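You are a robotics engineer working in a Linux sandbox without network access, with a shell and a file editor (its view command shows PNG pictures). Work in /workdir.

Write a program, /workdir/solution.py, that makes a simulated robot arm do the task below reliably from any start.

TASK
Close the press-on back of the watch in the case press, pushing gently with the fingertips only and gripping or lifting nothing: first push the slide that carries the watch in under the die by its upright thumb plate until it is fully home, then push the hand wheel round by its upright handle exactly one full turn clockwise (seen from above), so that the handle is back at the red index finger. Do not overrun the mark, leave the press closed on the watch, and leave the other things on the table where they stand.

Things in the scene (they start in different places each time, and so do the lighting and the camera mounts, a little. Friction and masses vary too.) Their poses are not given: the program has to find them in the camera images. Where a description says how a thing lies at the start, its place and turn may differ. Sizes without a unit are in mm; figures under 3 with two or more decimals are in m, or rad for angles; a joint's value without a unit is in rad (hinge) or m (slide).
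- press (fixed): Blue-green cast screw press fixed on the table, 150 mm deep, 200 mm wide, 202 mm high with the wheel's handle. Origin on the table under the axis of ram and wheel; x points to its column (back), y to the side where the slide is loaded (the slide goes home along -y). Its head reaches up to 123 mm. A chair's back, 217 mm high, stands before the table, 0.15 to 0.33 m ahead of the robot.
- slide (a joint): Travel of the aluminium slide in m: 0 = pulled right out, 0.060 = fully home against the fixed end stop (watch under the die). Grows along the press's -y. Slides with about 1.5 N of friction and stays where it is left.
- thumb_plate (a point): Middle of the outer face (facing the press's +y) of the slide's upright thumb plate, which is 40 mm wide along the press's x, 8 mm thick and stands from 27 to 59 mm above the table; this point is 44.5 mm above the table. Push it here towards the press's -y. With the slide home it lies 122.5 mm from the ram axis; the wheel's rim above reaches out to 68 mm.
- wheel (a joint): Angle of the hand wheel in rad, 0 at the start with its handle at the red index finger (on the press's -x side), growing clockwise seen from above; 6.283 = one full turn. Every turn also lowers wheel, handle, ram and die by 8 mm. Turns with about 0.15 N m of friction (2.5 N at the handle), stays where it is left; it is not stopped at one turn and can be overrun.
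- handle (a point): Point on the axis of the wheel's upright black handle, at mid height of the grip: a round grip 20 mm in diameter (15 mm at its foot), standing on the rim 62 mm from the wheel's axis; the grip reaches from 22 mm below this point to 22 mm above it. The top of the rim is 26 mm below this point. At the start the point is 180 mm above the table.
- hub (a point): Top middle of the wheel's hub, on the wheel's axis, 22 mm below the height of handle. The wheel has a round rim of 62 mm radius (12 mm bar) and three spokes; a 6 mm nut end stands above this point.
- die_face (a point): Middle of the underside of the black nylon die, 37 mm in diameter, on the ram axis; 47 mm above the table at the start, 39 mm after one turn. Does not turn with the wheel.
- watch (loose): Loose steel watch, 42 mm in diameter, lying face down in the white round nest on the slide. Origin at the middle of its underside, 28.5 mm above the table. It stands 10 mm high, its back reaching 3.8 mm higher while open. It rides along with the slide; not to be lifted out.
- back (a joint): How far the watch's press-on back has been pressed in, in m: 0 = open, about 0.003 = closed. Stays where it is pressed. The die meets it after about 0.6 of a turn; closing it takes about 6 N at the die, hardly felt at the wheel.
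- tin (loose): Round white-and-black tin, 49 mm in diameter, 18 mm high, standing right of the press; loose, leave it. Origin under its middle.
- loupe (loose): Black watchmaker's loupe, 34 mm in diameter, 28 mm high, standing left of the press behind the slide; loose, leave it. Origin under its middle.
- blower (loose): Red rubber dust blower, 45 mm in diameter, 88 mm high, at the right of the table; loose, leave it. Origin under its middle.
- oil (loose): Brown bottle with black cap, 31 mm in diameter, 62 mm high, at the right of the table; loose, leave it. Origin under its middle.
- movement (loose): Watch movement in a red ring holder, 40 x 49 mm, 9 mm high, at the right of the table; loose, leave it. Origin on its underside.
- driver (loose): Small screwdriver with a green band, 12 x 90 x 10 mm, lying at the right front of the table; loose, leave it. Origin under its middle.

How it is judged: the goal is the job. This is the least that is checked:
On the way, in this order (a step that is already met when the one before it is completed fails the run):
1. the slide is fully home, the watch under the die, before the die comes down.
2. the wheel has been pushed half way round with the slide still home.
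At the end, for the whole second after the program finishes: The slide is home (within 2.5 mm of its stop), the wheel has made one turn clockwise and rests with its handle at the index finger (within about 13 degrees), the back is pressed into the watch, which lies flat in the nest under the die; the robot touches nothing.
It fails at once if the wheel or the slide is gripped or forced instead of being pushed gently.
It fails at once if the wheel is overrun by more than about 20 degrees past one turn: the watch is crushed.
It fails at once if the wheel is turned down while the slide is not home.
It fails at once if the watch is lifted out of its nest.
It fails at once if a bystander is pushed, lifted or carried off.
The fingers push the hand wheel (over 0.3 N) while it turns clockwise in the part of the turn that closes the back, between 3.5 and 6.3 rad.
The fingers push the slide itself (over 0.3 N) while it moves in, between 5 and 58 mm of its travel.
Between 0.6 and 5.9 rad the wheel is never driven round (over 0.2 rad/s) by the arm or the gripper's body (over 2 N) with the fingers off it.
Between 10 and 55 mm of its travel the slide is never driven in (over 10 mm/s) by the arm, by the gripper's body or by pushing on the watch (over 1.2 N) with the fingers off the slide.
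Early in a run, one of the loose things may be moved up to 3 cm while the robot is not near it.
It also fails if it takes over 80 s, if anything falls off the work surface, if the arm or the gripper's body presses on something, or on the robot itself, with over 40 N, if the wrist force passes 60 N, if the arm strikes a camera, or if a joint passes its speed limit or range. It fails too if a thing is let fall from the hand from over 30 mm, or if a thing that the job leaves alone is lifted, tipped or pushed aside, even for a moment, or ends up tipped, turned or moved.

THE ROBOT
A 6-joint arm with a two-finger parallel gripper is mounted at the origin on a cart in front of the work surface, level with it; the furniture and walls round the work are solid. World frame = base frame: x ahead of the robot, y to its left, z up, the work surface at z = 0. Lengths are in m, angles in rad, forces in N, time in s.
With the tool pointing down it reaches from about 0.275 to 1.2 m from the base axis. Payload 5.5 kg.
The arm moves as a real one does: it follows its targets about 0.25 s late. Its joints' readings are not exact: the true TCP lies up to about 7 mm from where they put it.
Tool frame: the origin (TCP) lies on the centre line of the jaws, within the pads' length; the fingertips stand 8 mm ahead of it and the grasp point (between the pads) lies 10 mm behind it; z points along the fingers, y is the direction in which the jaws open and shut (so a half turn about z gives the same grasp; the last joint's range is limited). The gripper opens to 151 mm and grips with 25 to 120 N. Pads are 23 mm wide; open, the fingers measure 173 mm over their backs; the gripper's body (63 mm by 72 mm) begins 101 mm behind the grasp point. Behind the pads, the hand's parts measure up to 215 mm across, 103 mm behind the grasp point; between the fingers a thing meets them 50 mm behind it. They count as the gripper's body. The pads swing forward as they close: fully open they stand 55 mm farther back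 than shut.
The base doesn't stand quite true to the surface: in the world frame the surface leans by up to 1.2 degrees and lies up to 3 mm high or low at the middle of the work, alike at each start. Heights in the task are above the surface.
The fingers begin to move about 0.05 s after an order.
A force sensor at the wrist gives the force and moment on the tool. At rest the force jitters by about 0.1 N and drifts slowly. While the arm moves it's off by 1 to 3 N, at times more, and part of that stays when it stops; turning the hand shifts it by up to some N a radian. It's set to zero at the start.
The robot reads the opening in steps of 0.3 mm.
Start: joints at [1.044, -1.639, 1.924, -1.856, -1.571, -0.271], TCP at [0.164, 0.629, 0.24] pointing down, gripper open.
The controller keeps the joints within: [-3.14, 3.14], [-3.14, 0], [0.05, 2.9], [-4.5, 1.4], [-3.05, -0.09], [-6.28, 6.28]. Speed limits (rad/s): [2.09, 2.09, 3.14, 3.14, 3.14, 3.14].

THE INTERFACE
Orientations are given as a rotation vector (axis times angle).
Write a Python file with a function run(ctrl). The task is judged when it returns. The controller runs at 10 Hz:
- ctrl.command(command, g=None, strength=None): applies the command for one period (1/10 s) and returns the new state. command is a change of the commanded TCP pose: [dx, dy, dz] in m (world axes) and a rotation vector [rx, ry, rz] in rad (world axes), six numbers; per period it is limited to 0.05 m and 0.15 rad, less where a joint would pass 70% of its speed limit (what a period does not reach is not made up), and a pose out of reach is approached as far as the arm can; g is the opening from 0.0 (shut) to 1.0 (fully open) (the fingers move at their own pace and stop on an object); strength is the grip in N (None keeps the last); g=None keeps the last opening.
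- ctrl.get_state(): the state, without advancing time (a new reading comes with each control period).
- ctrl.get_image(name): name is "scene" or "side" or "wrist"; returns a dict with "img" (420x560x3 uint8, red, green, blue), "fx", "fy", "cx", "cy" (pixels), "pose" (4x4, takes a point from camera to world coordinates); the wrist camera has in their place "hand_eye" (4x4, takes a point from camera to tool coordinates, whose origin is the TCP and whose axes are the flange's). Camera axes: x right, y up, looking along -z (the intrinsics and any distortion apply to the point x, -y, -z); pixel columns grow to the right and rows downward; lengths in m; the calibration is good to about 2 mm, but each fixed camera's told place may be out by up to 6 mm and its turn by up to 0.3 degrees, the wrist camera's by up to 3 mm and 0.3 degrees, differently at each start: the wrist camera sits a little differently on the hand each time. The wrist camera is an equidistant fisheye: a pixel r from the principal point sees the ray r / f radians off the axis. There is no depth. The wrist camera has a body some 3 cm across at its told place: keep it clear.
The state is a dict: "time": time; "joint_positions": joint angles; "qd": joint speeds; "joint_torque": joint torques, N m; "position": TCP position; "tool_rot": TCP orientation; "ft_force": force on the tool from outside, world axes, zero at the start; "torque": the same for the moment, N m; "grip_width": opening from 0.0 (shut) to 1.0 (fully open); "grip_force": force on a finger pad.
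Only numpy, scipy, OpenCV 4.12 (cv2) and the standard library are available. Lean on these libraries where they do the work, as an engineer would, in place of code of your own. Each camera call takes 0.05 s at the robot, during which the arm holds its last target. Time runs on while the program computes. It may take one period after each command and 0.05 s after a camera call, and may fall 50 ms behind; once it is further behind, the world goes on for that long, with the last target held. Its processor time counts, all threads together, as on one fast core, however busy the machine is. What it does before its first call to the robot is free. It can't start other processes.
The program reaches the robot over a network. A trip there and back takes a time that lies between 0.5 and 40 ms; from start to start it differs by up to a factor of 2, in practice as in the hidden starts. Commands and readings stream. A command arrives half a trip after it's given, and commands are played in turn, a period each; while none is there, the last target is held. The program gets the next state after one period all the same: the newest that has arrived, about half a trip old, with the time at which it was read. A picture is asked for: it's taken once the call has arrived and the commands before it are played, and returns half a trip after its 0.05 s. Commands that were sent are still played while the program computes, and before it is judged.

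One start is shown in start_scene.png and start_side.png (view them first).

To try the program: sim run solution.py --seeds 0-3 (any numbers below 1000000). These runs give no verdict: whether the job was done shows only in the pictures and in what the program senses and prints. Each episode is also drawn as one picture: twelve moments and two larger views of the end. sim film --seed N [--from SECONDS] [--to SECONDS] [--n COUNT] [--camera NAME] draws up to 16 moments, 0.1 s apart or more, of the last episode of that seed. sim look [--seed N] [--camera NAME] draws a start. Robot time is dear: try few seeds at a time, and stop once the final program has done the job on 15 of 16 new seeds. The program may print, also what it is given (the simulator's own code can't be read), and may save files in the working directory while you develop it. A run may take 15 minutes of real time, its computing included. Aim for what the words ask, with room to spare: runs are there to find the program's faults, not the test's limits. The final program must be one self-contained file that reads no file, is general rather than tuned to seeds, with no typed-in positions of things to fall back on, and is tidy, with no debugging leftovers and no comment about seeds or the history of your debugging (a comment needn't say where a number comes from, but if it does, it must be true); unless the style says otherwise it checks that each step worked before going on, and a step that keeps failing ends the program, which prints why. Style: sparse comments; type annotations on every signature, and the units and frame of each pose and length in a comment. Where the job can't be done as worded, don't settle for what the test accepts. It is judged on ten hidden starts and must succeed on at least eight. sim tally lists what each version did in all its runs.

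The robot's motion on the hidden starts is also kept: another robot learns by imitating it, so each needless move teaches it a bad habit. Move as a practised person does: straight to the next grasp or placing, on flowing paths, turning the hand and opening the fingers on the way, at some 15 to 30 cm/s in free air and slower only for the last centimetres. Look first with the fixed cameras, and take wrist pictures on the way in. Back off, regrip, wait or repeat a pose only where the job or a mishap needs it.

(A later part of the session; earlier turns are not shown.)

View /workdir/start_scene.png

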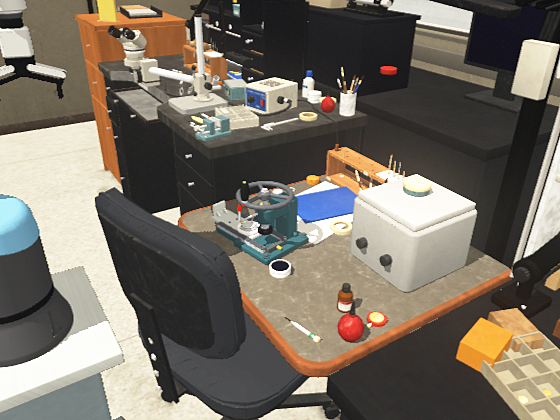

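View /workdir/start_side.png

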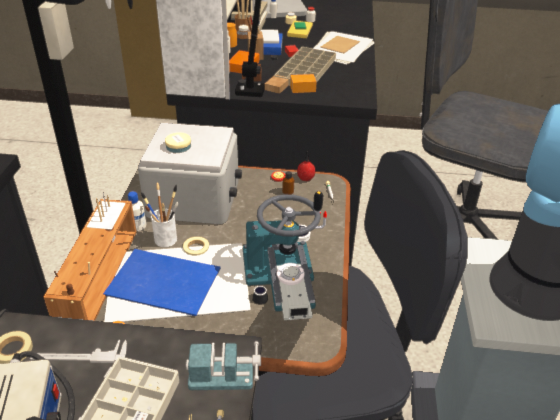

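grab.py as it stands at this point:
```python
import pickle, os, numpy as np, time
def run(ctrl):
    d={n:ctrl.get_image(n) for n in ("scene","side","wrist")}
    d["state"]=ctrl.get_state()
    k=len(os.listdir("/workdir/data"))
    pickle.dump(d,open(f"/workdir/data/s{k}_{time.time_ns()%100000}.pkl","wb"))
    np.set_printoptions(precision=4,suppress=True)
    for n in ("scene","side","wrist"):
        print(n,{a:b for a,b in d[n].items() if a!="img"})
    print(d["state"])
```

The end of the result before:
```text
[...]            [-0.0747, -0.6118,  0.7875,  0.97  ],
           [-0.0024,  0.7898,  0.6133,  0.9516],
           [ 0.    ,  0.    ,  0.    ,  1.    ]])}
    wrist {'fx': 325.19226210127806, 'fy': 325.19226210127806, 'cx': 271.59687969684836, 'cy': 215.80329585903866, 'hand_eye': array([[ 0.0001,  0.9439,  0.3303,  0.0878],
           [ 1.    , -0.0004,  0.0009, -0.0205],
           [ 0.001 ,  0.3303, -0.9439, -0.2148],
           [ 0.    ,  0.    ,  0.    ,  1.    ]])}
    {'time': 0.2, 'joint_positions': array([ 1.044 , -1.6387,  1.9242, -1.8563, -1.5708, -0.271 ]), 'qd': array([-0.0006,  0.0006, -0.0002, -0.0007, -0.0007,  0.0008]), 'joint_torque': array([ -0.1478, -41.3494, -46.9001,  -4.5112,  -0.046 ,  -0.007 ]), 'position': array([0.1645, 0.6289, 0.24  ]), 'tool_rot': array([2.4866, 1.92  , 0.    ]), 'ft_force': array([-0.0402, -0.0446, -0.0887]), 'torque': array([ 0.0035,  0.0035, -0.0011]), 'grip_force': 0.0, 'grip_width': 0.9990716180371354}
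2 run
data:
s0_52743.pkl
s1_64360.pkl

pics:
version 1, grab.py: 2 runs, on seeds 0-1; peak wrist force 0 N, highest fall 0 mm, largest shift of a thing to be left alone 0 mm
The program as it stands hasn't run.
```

```bash
cd /workdir; for s in 2 3; do sim look --seed $s --camera side; done; ls pics . ; cat > v.py <<'E'
import pickle,glob,cv2,numpy as np
rows=[]
for f in sorted(glob.glob('data/s[01]_*')):
    d=pickle.load(open(f,'rb'))
    a=cv2.resize(d['scene']['img'][150:300,180:340],None,fx=5,fy=5,interpolation=cv2.INTER_CUBIC)
    b=cv2.resize(d['side']['img'][180:330,210:370],None,fx=5,fy=5,interpolation=cv2.INTER_CUBIC)
    rows.append(np.hstack([a,b]))
cv2.imwrite('v.png',np.vstack(rows)[...,::-1])
cv2.imwrite('w.png',d['wrist']['img'][...,::-1])
E
python3 v.py
```

View /workdir/v.png

View /workdir/w.png

```text
picture: /workdir/pics/look_1.png
picture: /workdir/pics/look_2.png
.:
data
grab.py
pics
start_scene.png
start_side.png

pics:
look_1.png
look_2.png
```

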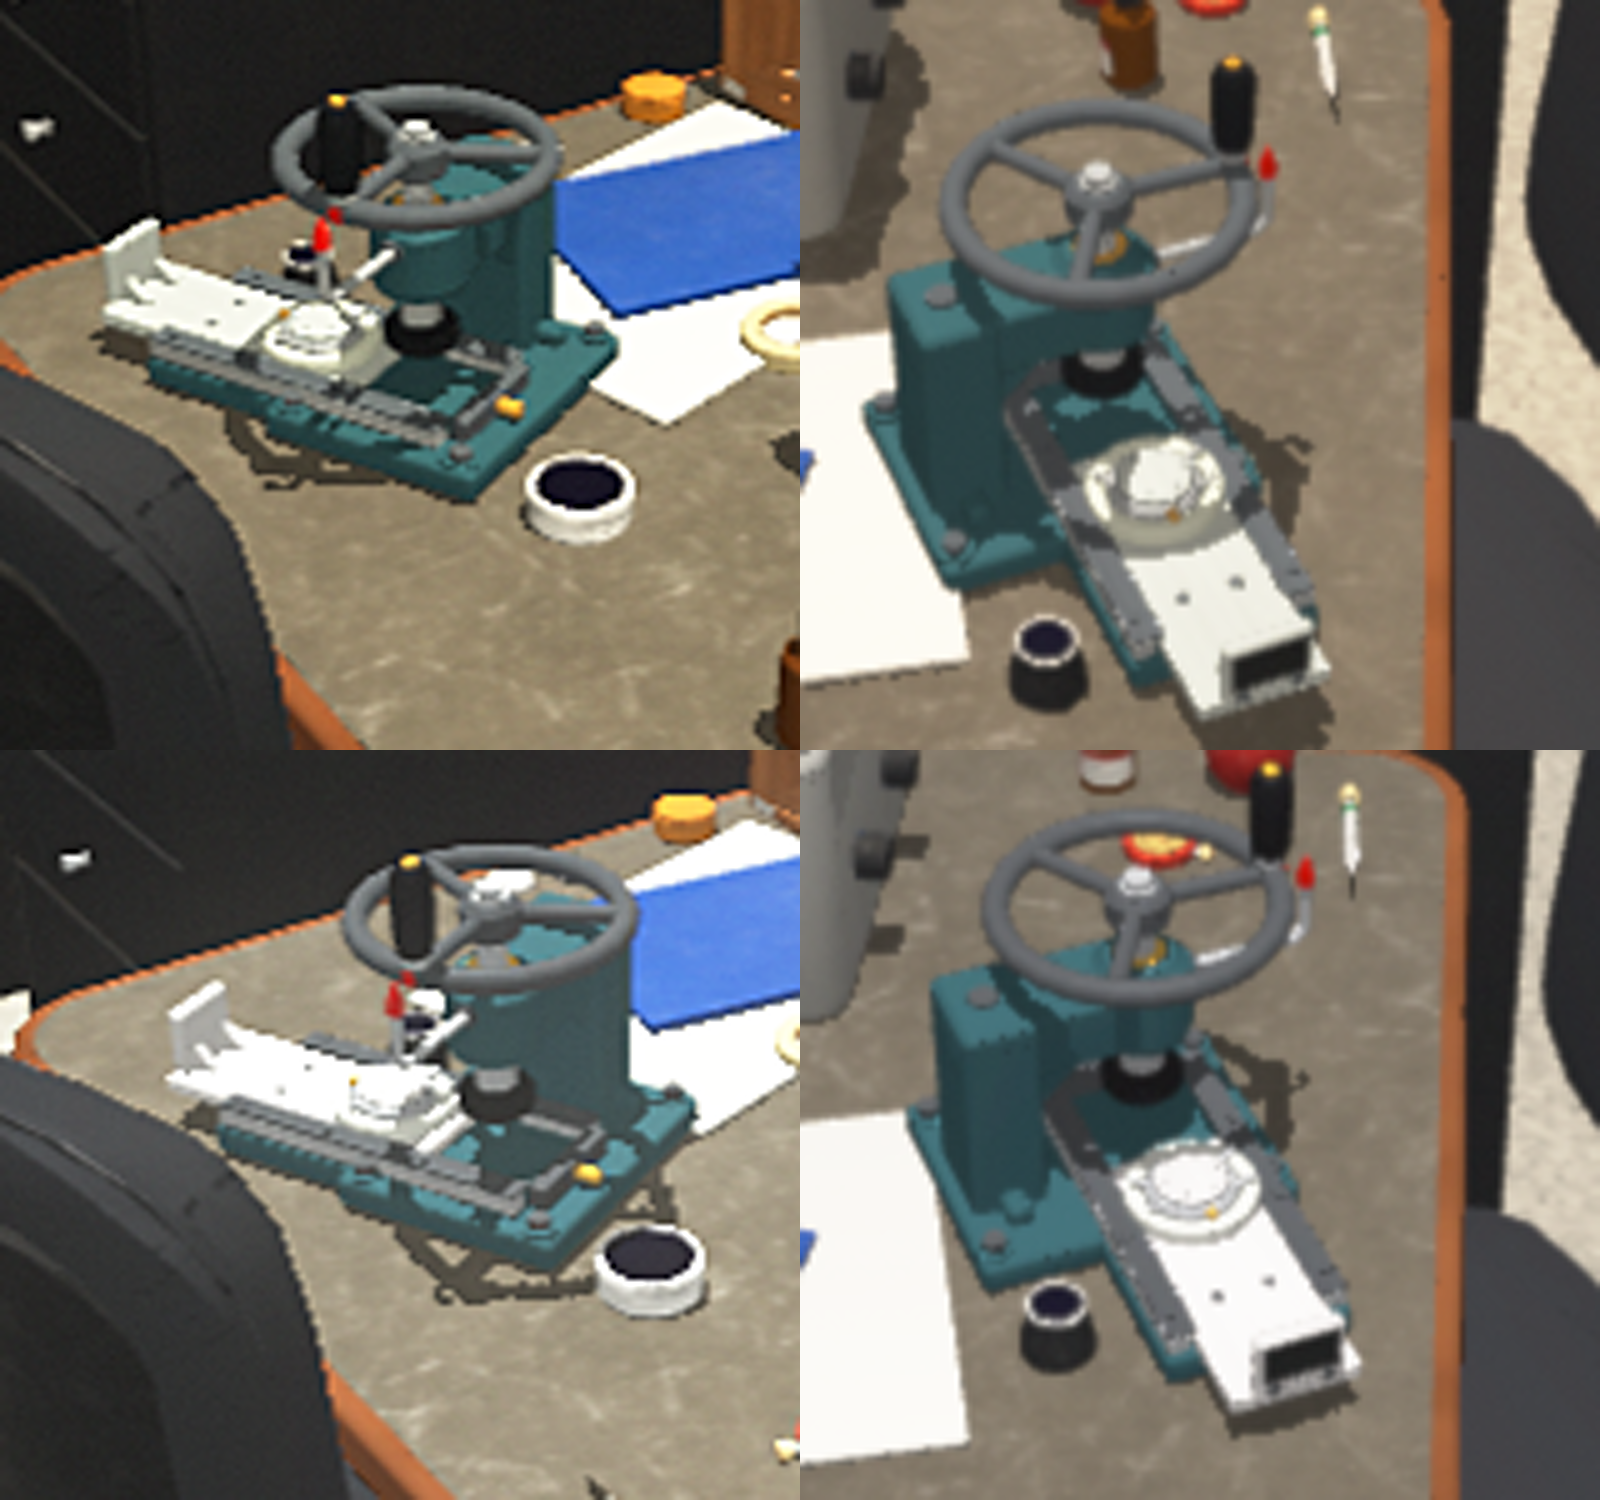

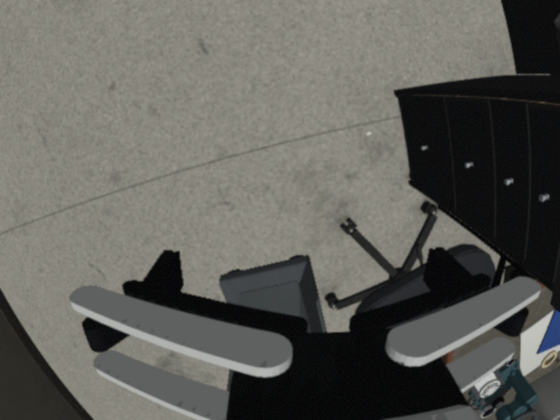

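```bash
cd /workdir; cat > tri.py <<'E'
import pickle,glob,numpy as np
np.set_printoptions(precision=4,suppress=True)
def ray(c,u,v):
    d=np.array([(u-c['cx'])/c['fx'],-(v-c['cy'])/c['fy'],-1]);d=c['pose'][:3,:3]@d
    return c['pose'][:3,3],d/np.linalg.norm(d)
def tri(rs):
    A=sum(np.eye(3)-np.outer(d,d) for o,d in rs);b=sum((np.eye(3)-np.outer(d,d))@o for o,d in rs)
    p=np.linalg.solve(A,b);return p,np.linalg.norm(np.cross(p-rs[0][0],rs[0][1]))
P=[dict(cap=(338,101,1233,63),red=(322,238,1268,165),nut=(418,128,1097,172),plate=(132,236,1268,634),die=(422,330,1101,372)),
dict(cap=(410,861,1270,770),red=(394,1000,1305,874),nut=(490,885,1138,877),plate=(198,997,1298,1334),die=(498,1098,1142,1078))]
for k,f in enumerate(sorted(glob.glob('data/s[01]_*'))):
    d=pickle.load(open(f,'rb'))
    for n,(a,b,c,e) in P[k].items():
        print(n,*tri([ray(d['scene'],180+a/5-.4,150+(b-750*k)/5-.4),ray(d['side'],210+(c-800)/5-.4,180+(e-750*k)/5-.4)]))
E
python3 tri.py; sed -i '/print/d;/for n in ("scene","side","wrist"):$/d' grab.py; sim run grab.py --seeds 2-9 >/dev/null; cat > v.py <<'E'
import pickle,glob,cv2,numpy as np
rows=[]
for f in sorted(glob.glob('data/s[2-9]_*')):
    d=pickle.load(open(f,'rb'))
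    a=cv2.resize(d['scene']['img'][140:320,160:360],None,fx=2.2,fy=2.2,interpolation=cv2.INTER_CUBIC)
    b=cv2.resize(d['side']['img'][170:350,190:390],None,fx=2.2,fy=2.2,interpolation=cv2.INTER_CUBIC)
    rows.append(np.hstack([a,b]))
cv2.imwrite('v.png',np.hstack([np.vstack(rows[:4]),np.vstack(rows[4:])])[...,::-1])
E
python3 v.py
```

View /workdir/v.png

```text
cap [ 0.5115 -0.0182  0.2063] 0.001522767404639524
red [ 0.496  -0.0252  0.1465] 0.0015401359440535812
nut [0.5668 0.0097 0.1669] 0.0015609179996540156
plate [0.4856 0.1696 0.0641] 0.0017223051320343736
die [0.5667 0.0141 0.0564] 0.0018811600818360392
cap [ 0.5031 -0.0585  0.2042] 0.0041813235230745895
red [ 0.487  -0.0647  0.1444] 0.003887947323466847
nut [ 0.5579 -0.0311  0.1651] 0.005089695243997628
plate [0.4784 0.1326 0.0627] 0.004477821960627142
die [ 0.557  -0.0299  0.0518] 0.004701819805464126
```

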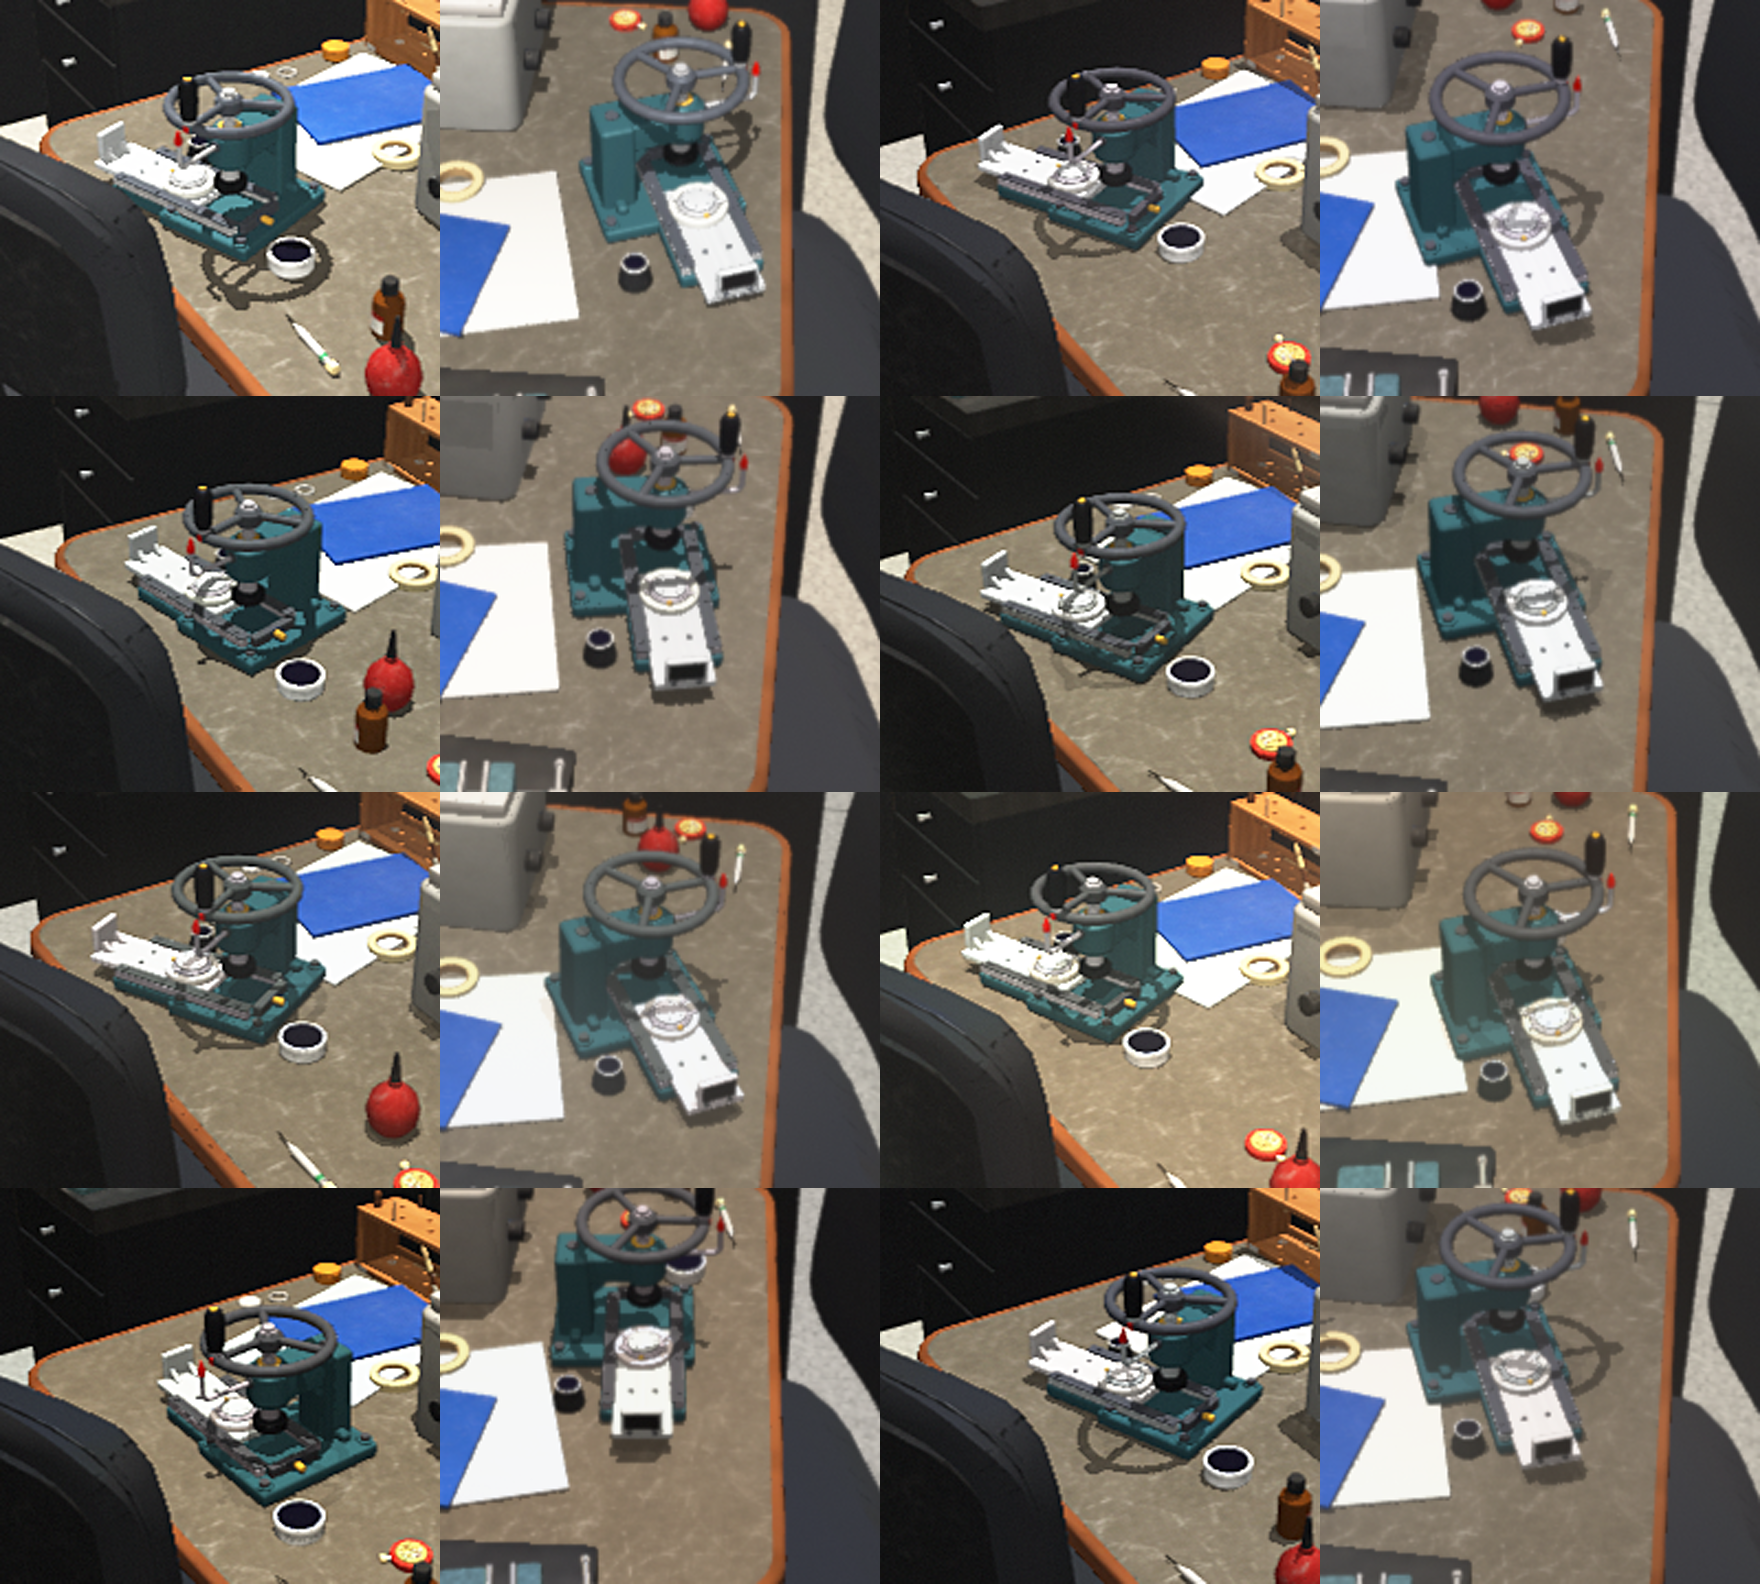

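```bash
cd /workdir; mkdir -p ex; cat > ex.py <<'E'
import pickle, numpy as np
from scipy.spatial.transform import Rotation as R, Slerp
def run(ctrl):
    s=ctrl.get_state(); P=[np.array(s['position']),R.from_rotvec(s['tool_rot'])]; log=[];shots=[]
    yaw=np.radians(27); F=R.from_euler('z',yaw); O=np.array([.5668,.0097,.003])
    def ori(psi,tilt=0): return F*R.from_euler('x',-np.radians(tilt))*R.from_euler('z',np.radians(psi))*R.from_euler('x',np.pi)
    def go(p,r,T):
        p=O+F.apply(p); n=int(T*10); p0=P[0].copy(); sl=Slerp([0,1],R.concatenate([P[1],r]))
        for i in list(range(1,n+1))+[n]*7:
            u=i/n;u=u*u*(3-2*u); q=p0+(p-p0)*u; rr=sl(u)
            s=ctrl.command(np.r_[q-P[0],(rr*P[1].inv()).as_rotvec()],g=0.,strength=25);P[:]=q,rr;log.append((q,rr.as_rotvec(),s))
        d={n:ctrl.get_image(n) for n in ("wrist","scene","side")};d['state']=ctrl.get_state();shots.append(d)
    go([0,.22,.25],ori(135),3)
    go([0,.22,.12],ori(180,15),2)
    go([0,.215,.05],ori(180,15),1)
    go([0,.2,.25],ori(180),2)
    go([-.055,-.035,.25],ori(180),2)
    pickle.dump((log,shots),open('/workdir/ex/a.pkl','wb'))
E
sim run ex.py --seeds 0; cat > v.py <<'E'
import pickle,glob,cv2,numpy as np
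np.set_printoptions(precision=4,suppress=True,linewidth=200)
log,sh=pickle.load(open('ex/a.pkl','rb'))
cv2.imwrite('v.png',np.vstack([np.hstack([d[n]['img'] for n in ("wrist","scene","side")]) for d in sh])[...,::-1])
for q,r,s in log[::3]: print(round(s['time'],3),q,s['position']-q,s['ft_force'],round(s['grip_width'],3),s['grip_force'])
for d in sh: print(d['state']['time'],d['state']['joint_positions'])
E
python3 v.py
```

View /workdir/v.png

```text
seed 0: ran (16.07 s)
  peaks (forces smoothed over 0.04 s; joint_speed as a share of its limit): {'wrist_N': 0.58, 'joint_speed': 0.4}
seed 0 drawn, picture: /workdir/pics/film_11_0.png
1 run
0.083 [0.1655 0.6275 0.24  ] [-0.0009  0.0014 -0.    ] [0.0071 0.035  0.3841] 0.992 0.0
0.383 [0.1792 0.6083 0.2406] [-0.0114  0.016  -0.0005] [-1.3065  0.5861  0.6038] 0.707 0.0
0.683 [0.2062 0.5705 0.2418] [-0.023   0.0325 -0.0009] [-2.2254  1.2396 -0.2075] 0.357 0.0
0.983 [0.2429 0.5191 0.2434] [-0.0316  0.0452 -0.0012] [-1.3679 -0.2384 -1.3584] 0.039 0.0
1.283 [0.2856 0.4593 0.2452] [-0.0369  0.0535 -0.0013] [-2.0954  0.5849  0.3775] -0.0 0.0
1.583 [0.3308 0.3962 0.2471] [-0.0391  0.0571 -0.0015] [-0.6991  1.3634  0.4419] 0.0 0.0
1.883 [0.3748 0.3347 0.249 ] [-0.0383  0.0562 -0.0015] [ 0.092  -0.2717 -0.7544] 0.0 0.0
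2.183 [0.4139 0.2799 0.2507] [-0.0345  0.0507 -0.0015] [-1.9317  0.1672 -0.7983] 0.0 0.0
2.483 [0.4445 0.2371 0.252 ] [-0.0275  0.0404 -0.0012] [-1.1527 -0.7231 -0.7518] 0.0 0.0
2.783 [0.4631 0.2111 0.2528] [-0.0173  0.0253 -0.0007] [ 0.7797 -0.2158 -1.7308] -0.0 0.0
3.083 [0.4669 0.2057 0.253 ] [-0.0047  0.007  -0.0002] [0.3836 0.34   0.1982] -0.0 0.0
3.383 [0.4669 0.2057 0.253 ] [-0.0005  0.0008 -0.    ] [-0.969 -0.429 -0.258] 0.0 0.0
3.683 [0.4669 0.2057 0.253 ] [-0.0001  0.0001 -0.    ] [-1.1622 -0.0253 -0.1211] 0.0 0.0
4.242 [0.4669 0.2057 0.2451] [0.0001 0.     0.0069] [-0.6916 -0.5288  0.4504] 0.0 0.0
4.542 [0.4669 0.2057 0.2249] [ 0.0001 -0.      0.0172] [-0.1796  0.3626 -0.0969] 0.0 0.0
4.842 [0.4669 0.2057 0.1977] [ 0.0002 -0.      0.0238] [-0.7999 -0.8652  0.0589] 0.0 0.0
5.142 [0.4669 0.2057 0.1688] [ 0.0002 -0.      0.0257] [-2.7218 -1.4589 -2.535 ] 0.0 0.0
5.442 [0.4669 0.2057 0.1433] [0.0003 0.     0.023 ] [-1.0085 -0.778   0.3253] 0.0 0.0
5.742 [0.4669 0.2057 0.1266] [0.0002 0.     0.0155] [-0.2228 -1.1592  0.869 ] 0.0 0.0
6.042 [0.4669 0.2057 0.123 ] [-0.      0.      0.0043] [-0.409  -0.5624 -0.0564] 0.0 0.0
6.342 [0.4669 0.2057 0.123 ] [-0.      0.      0.0005] [-0.6011 -0.6031 -0.2376] 0.0 0.0
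6.642 [0.4669 0.2057 0.123 ] [0.     0.     0.0001] [-0.483  -0.6277  0.0083] 0.0 0.0
7.192 [0.4674 0.2048 0.1079] [-0.0003  0.0009  0.013 ] [-0.6186 -0.1775  0.8433] 0.0 0.0
7.492 [0.4684 0.2028 0.0776] [-0.0006  0.0017  0.0256] [-0.6861 -0.1778  1.0718] 0.0 0.0
7.792 [0.4691 0.2014 0.055 ] [-0.0004  0.0014  0.0204] [-0.509   0.0721 -0.0422] 0.0 0.0
8.092 [0.4692 0.2013 0.053 ] [-0.0002  0.0003  0.004 ] [-0.6695 -0.1987 -0.0192] 0.0 0.0
8.392 [0.4692 0.2013 0.053 ] [-0.      0.      0.0004] [-0.933  -0.8909  0.454 ] 0.0 0.0
8.95 [0.4692 0.2012 0.0545] [-0.0001  0.0001 -0.0014] [-1.0102 -0.7084  0.2305] 0.0 0.0
9.25 [0.4699 0.1999 0.0738] [-0.0007  0.0011 -0.0162] [-0.8333 -0.703  -0.2372] 0.0 0.0
9.55 [0.4711 0.1975 0.1094] [-0.0009  0.0021 -0.0308] [-0.4716 -0.6433 -1.1414] 0.0 0.0
9.85 [0.4726 0.1946 0.153 ] [-0.0009  0.0027 -0.0389] [-0.8907 -0.6176  0.3688] 0.0 0.0
10.15 [0.4741 0.1917 0.1967] [-0.0007  0.0027 -0.0396] [-0.4961  0.7662 -1.089 ] 0.0 0.0
10.45 [0.4753 0.1893 0.2322] [-0.0005  0.0022 -0.0329] [-1.0495  0.2934 -0.7314] 0.0 0.0
10.75 [0.476  0.188  0.2515] [-0.0002  0.0012 -0.0188] [-0.921  -1.8109  1.0143] -0.0 0.0
11.05 [0.476  0.1879 0.253 ] [ 0.0001  0.0002 -0.0034] [ 0.115  -0.6666 -0.0871] 0.0 0.0
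11.35 [0.476  0.1879 0.253 ] [ 0.0001  0.     -0.0003] [-1.2702 -0.8013 -0.5357] 0.0 0.0
11.908 [0.4764 0.1862 0.253 ] [-0.0004  0.0017 -0.    ] [-1.0292 -0.6846 -0.4506] 0.0 0.0
12.208 [0.482  0.1635 0.253 ] [-0.0046  0.0189  0.    ] [-0.8331 -0.63    0.0405] 0.0 0.0
12.508 [0.4923 0.1219 0.253 ] [-0.0086  0.0359  0.    ] [-1.0543  1.3235 -0.6583] 0.0 0.0
12.808 [0.5048 0.0707 0.253 ] [-0.0106  0.0453  0.    ] [-1.2767  0.0489 -0.1465] 0.0 0.0
13.108 [0.5174 0.0196 0.253 ] [-0.0106  0.0463  0.    ] [-0.6755  0.2897 -0.2966] 0.0 0.0
13.408 [ 0.5277 -0.0221  0.253 ] [-0.0088  0.0385  0.0001] [-0.1722 -0.1711 -0.3476] 0.0 0.0
13.708 [ 0.5333 -0.0448  0.253 ] [-0.0051  0.0221  0.0001] [-1.1951 -1.1013 -0.4095] 0.0 0.0
14.008 [ 0.5337 -0.0465  0.253 ] [-0.0009  0.0041 -0.    ] [-0.9627 -0.7775  0.4126] 0.0 0.0
14.308 [ 0.5337 -0.0465  0.253 ] [-0.0001  0.0004  0.    ] [-0.9478 -0.4194 -0.0059] -0.0 0.0
3.9417 [ 0.0671 -1.9022  2.1066 -1.7751 -1.5708 -2.7603]
6.8917 [ 0.2681 -1.785   2.3076 -2.1474 -1.8271 -3.3516]
8.85 [ 0.258  -1.6945  2.3872 -2.3201 -1.8265 -3.3621]
11.8083 [ 0.0291 -1.8992  2.1046 -1.7762 -1.5708 -3.5837]
14.7583 [-0.4176 -1.8526  2.0734 -1.7915 -1.5708 -4.0304]
```

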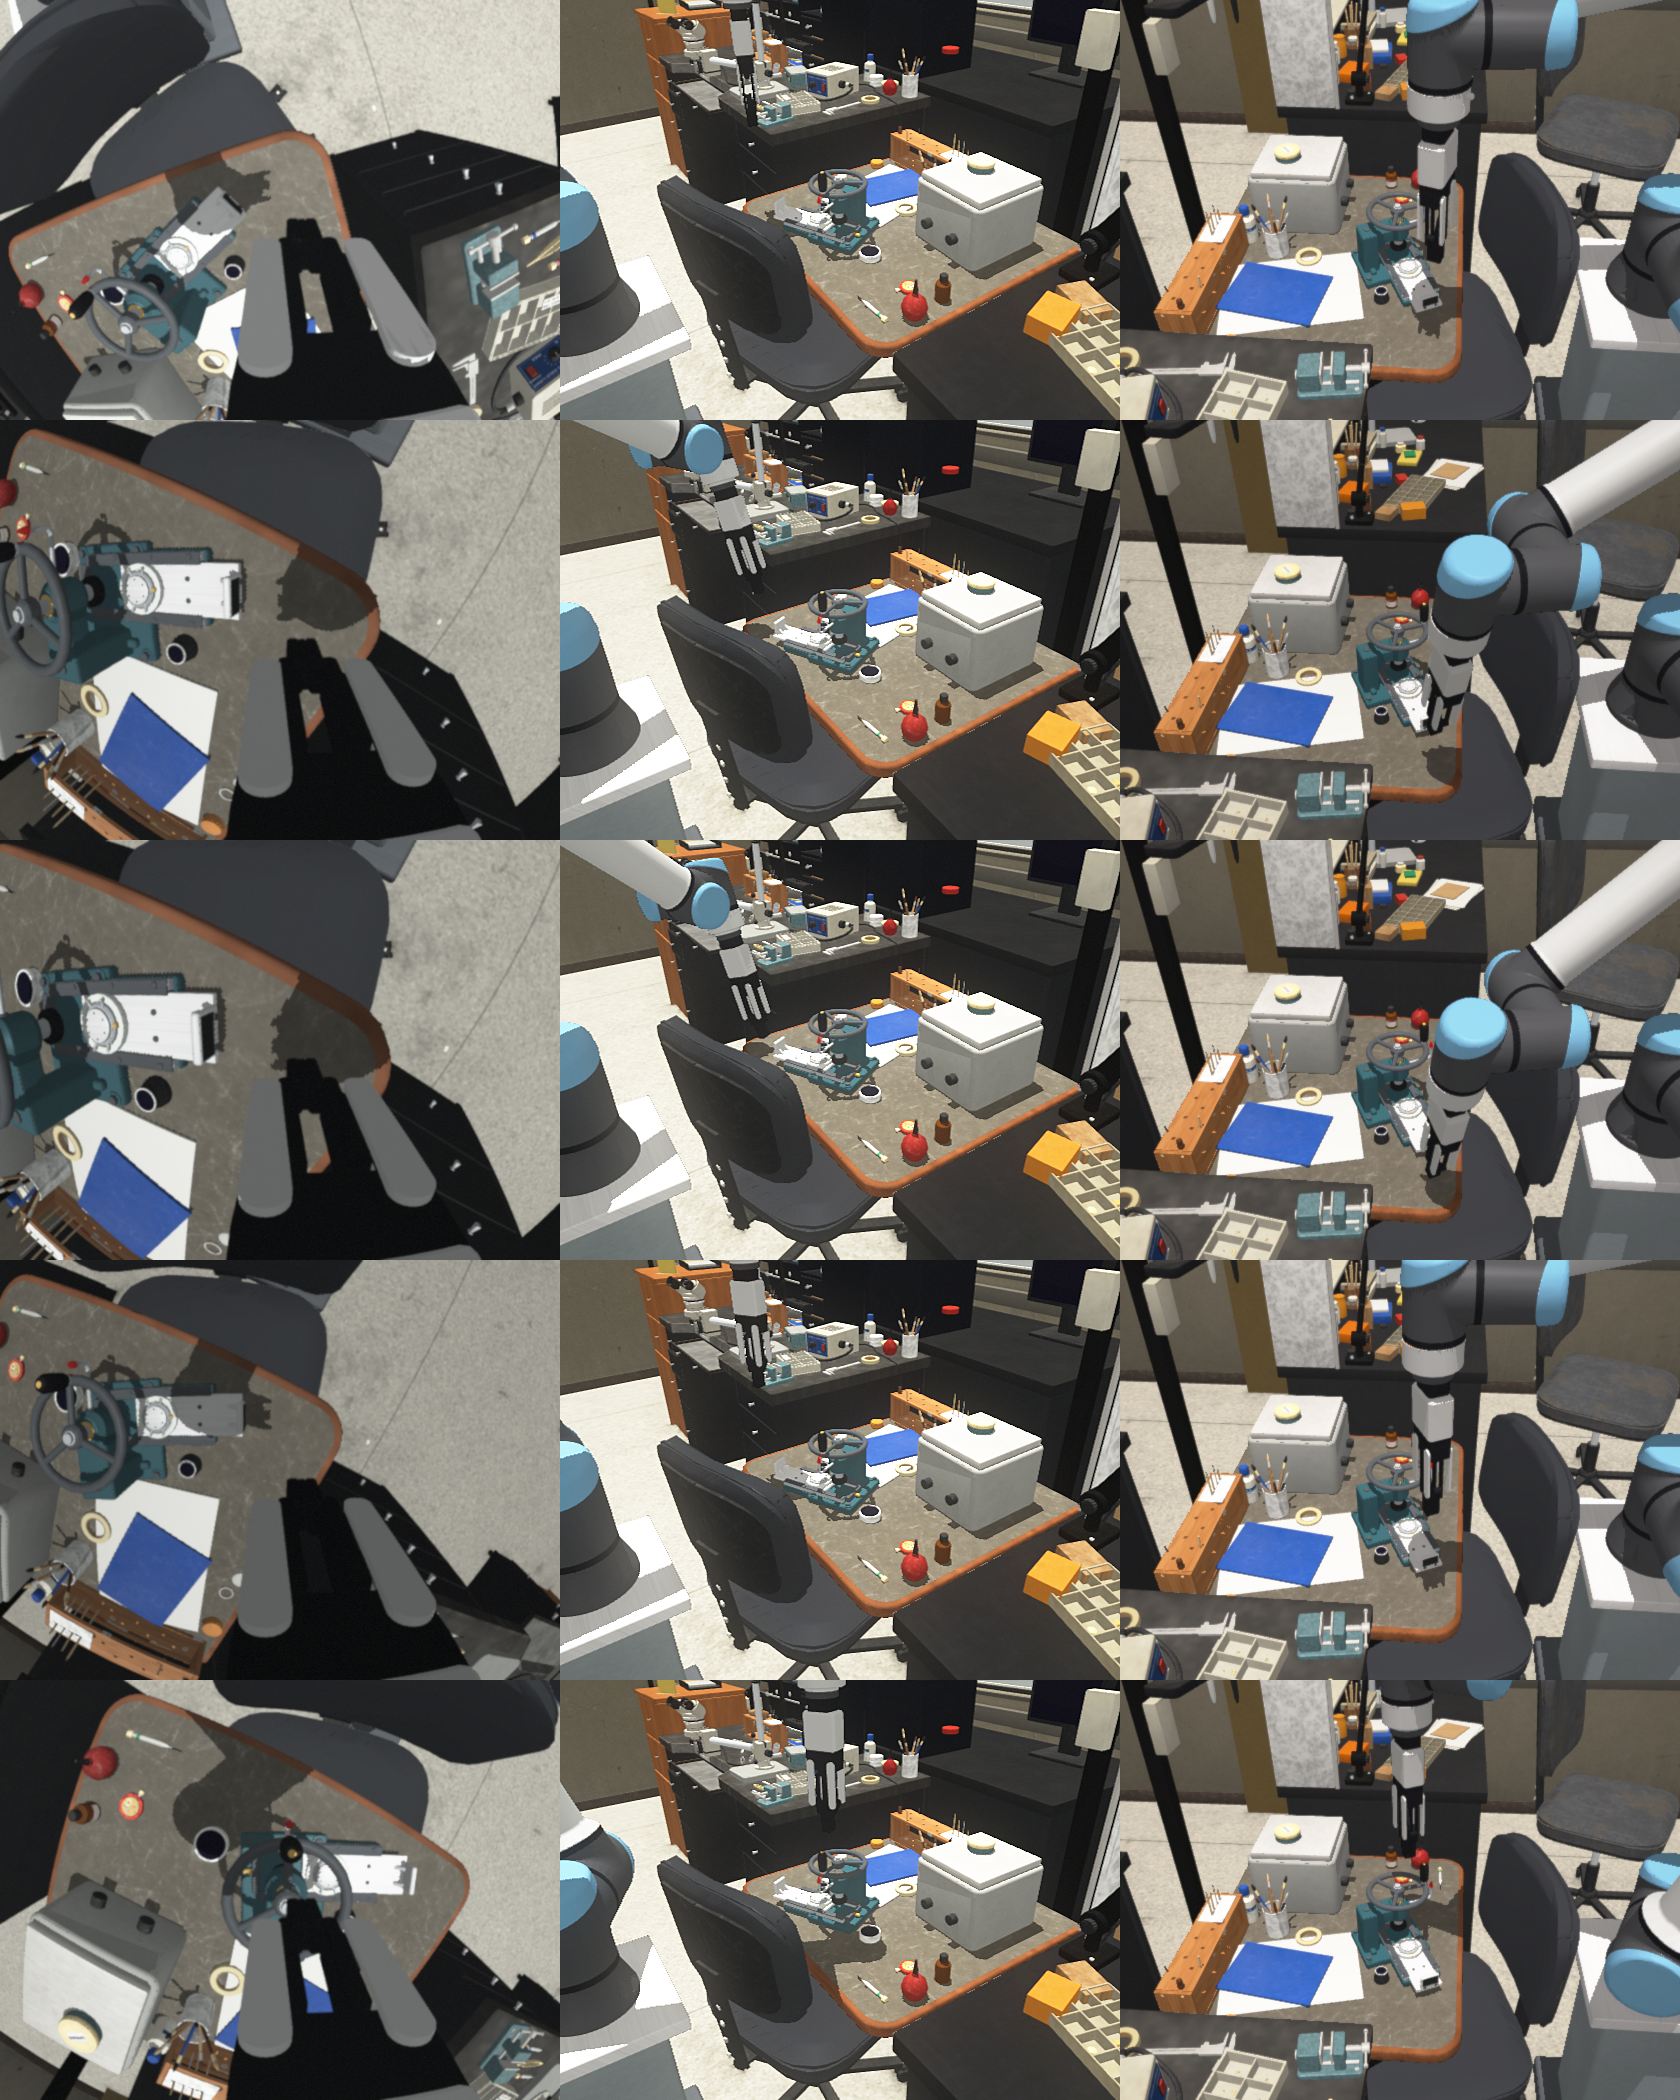

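```bash
cd /workdir; cat > v.py <<'E'
import pickle,glob,cv2,numpy as np
from scipy.spatial.transform import Rotation as R
np.set_printoptions(precision=4,suppress=True,linewidth=200)
log,sh=pickle.load(open('ex/a.pkl','rb'))
for f in sorted(glob.glob('data/*')): 
    d=pickle.load(open(f,'rb'));print(f,d['scene']['pose'][:3,3],d['wrist']['hand_eye'][:3,3])
print(sh[0]['scene']['pose'][:3,3])
def z(im,x,y,w,h,k): return cv2.resize(im[y:y+h,x:x+w],None,fx=k,fy=k,interpolation=cv2.INTER_CUBIC)
g=lambda im:(255*(im/255.)**.6).astype(np.uint8)
a=np.hstack([z(sh[0]['wrist']['img'],50,170,200,200,4),z(sh[1]['wrist']['img'],70,80,200,200,4)])
b=np.hstack([z(sh[4]['wrist']['img'],200,110,200,200,4),g(z(sh[4]['scene']['img'],190,40,160,160,5))])
cv2.imwrite('v.png',np.vstack([a,b])[...,::-1])
cv2.imwrite('w.png',np.hstack([g(z(sh[1]['wrist']['img'],210,200,200,200,4)),g(z(sh[4]['side']['img'],230,90,100,100,8))])[...,::-1])
E
python3 v.py
```

View /workdir/v.png

View /workdir/w.png

```text
data/s0_52743.pkl [ 0.0689 -0.8674  0.653 ] [ 0.0878 -0.0205 -0.2148]
data/s1_64360.pkl [ 0.0528 -0.8858  0.6501] [ 0.0878 -0.0205 -0.2148]
data/s2_85521.pkl [ 0.0481 -0.8862  0.6588] [ 0.0878 -0.0205 -0.2148]
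data/s3_88811.pkl [ 0.0577 -0.8746  0.6631] [ 0.0878 -0.0205 -0.2148]
data/s4_13182.pkl [ 0.0643 -0.8639  0.6747] [ 0.0878 -0.0205 -0.2148]
data/s5_75584.pkl [ 0.0597 -0.8581  0.6517] [ 0.0878 -0.0205 -0.2148]
data/s6_99690.pkl [ 0.0706 -0.8582  0.6757] [ 0.0878 -0.0205 -0.2148]
data/s7_72818.pkl [ 0.0388 -0.8791  0.6472] [ 0.0878 -0.0205 -0.2148]
data/s8_73626.pkl [ 0.038  -0.8666  0.6706] [ 0.0878 -0.0205 -0.2148]
data/s9_83565.pkl [ 0.0493 -0.8536  0.6511] [ 0.0878 -0.0205 -0.2148]
[ 0.0528 -0.8858  0.6501]
```

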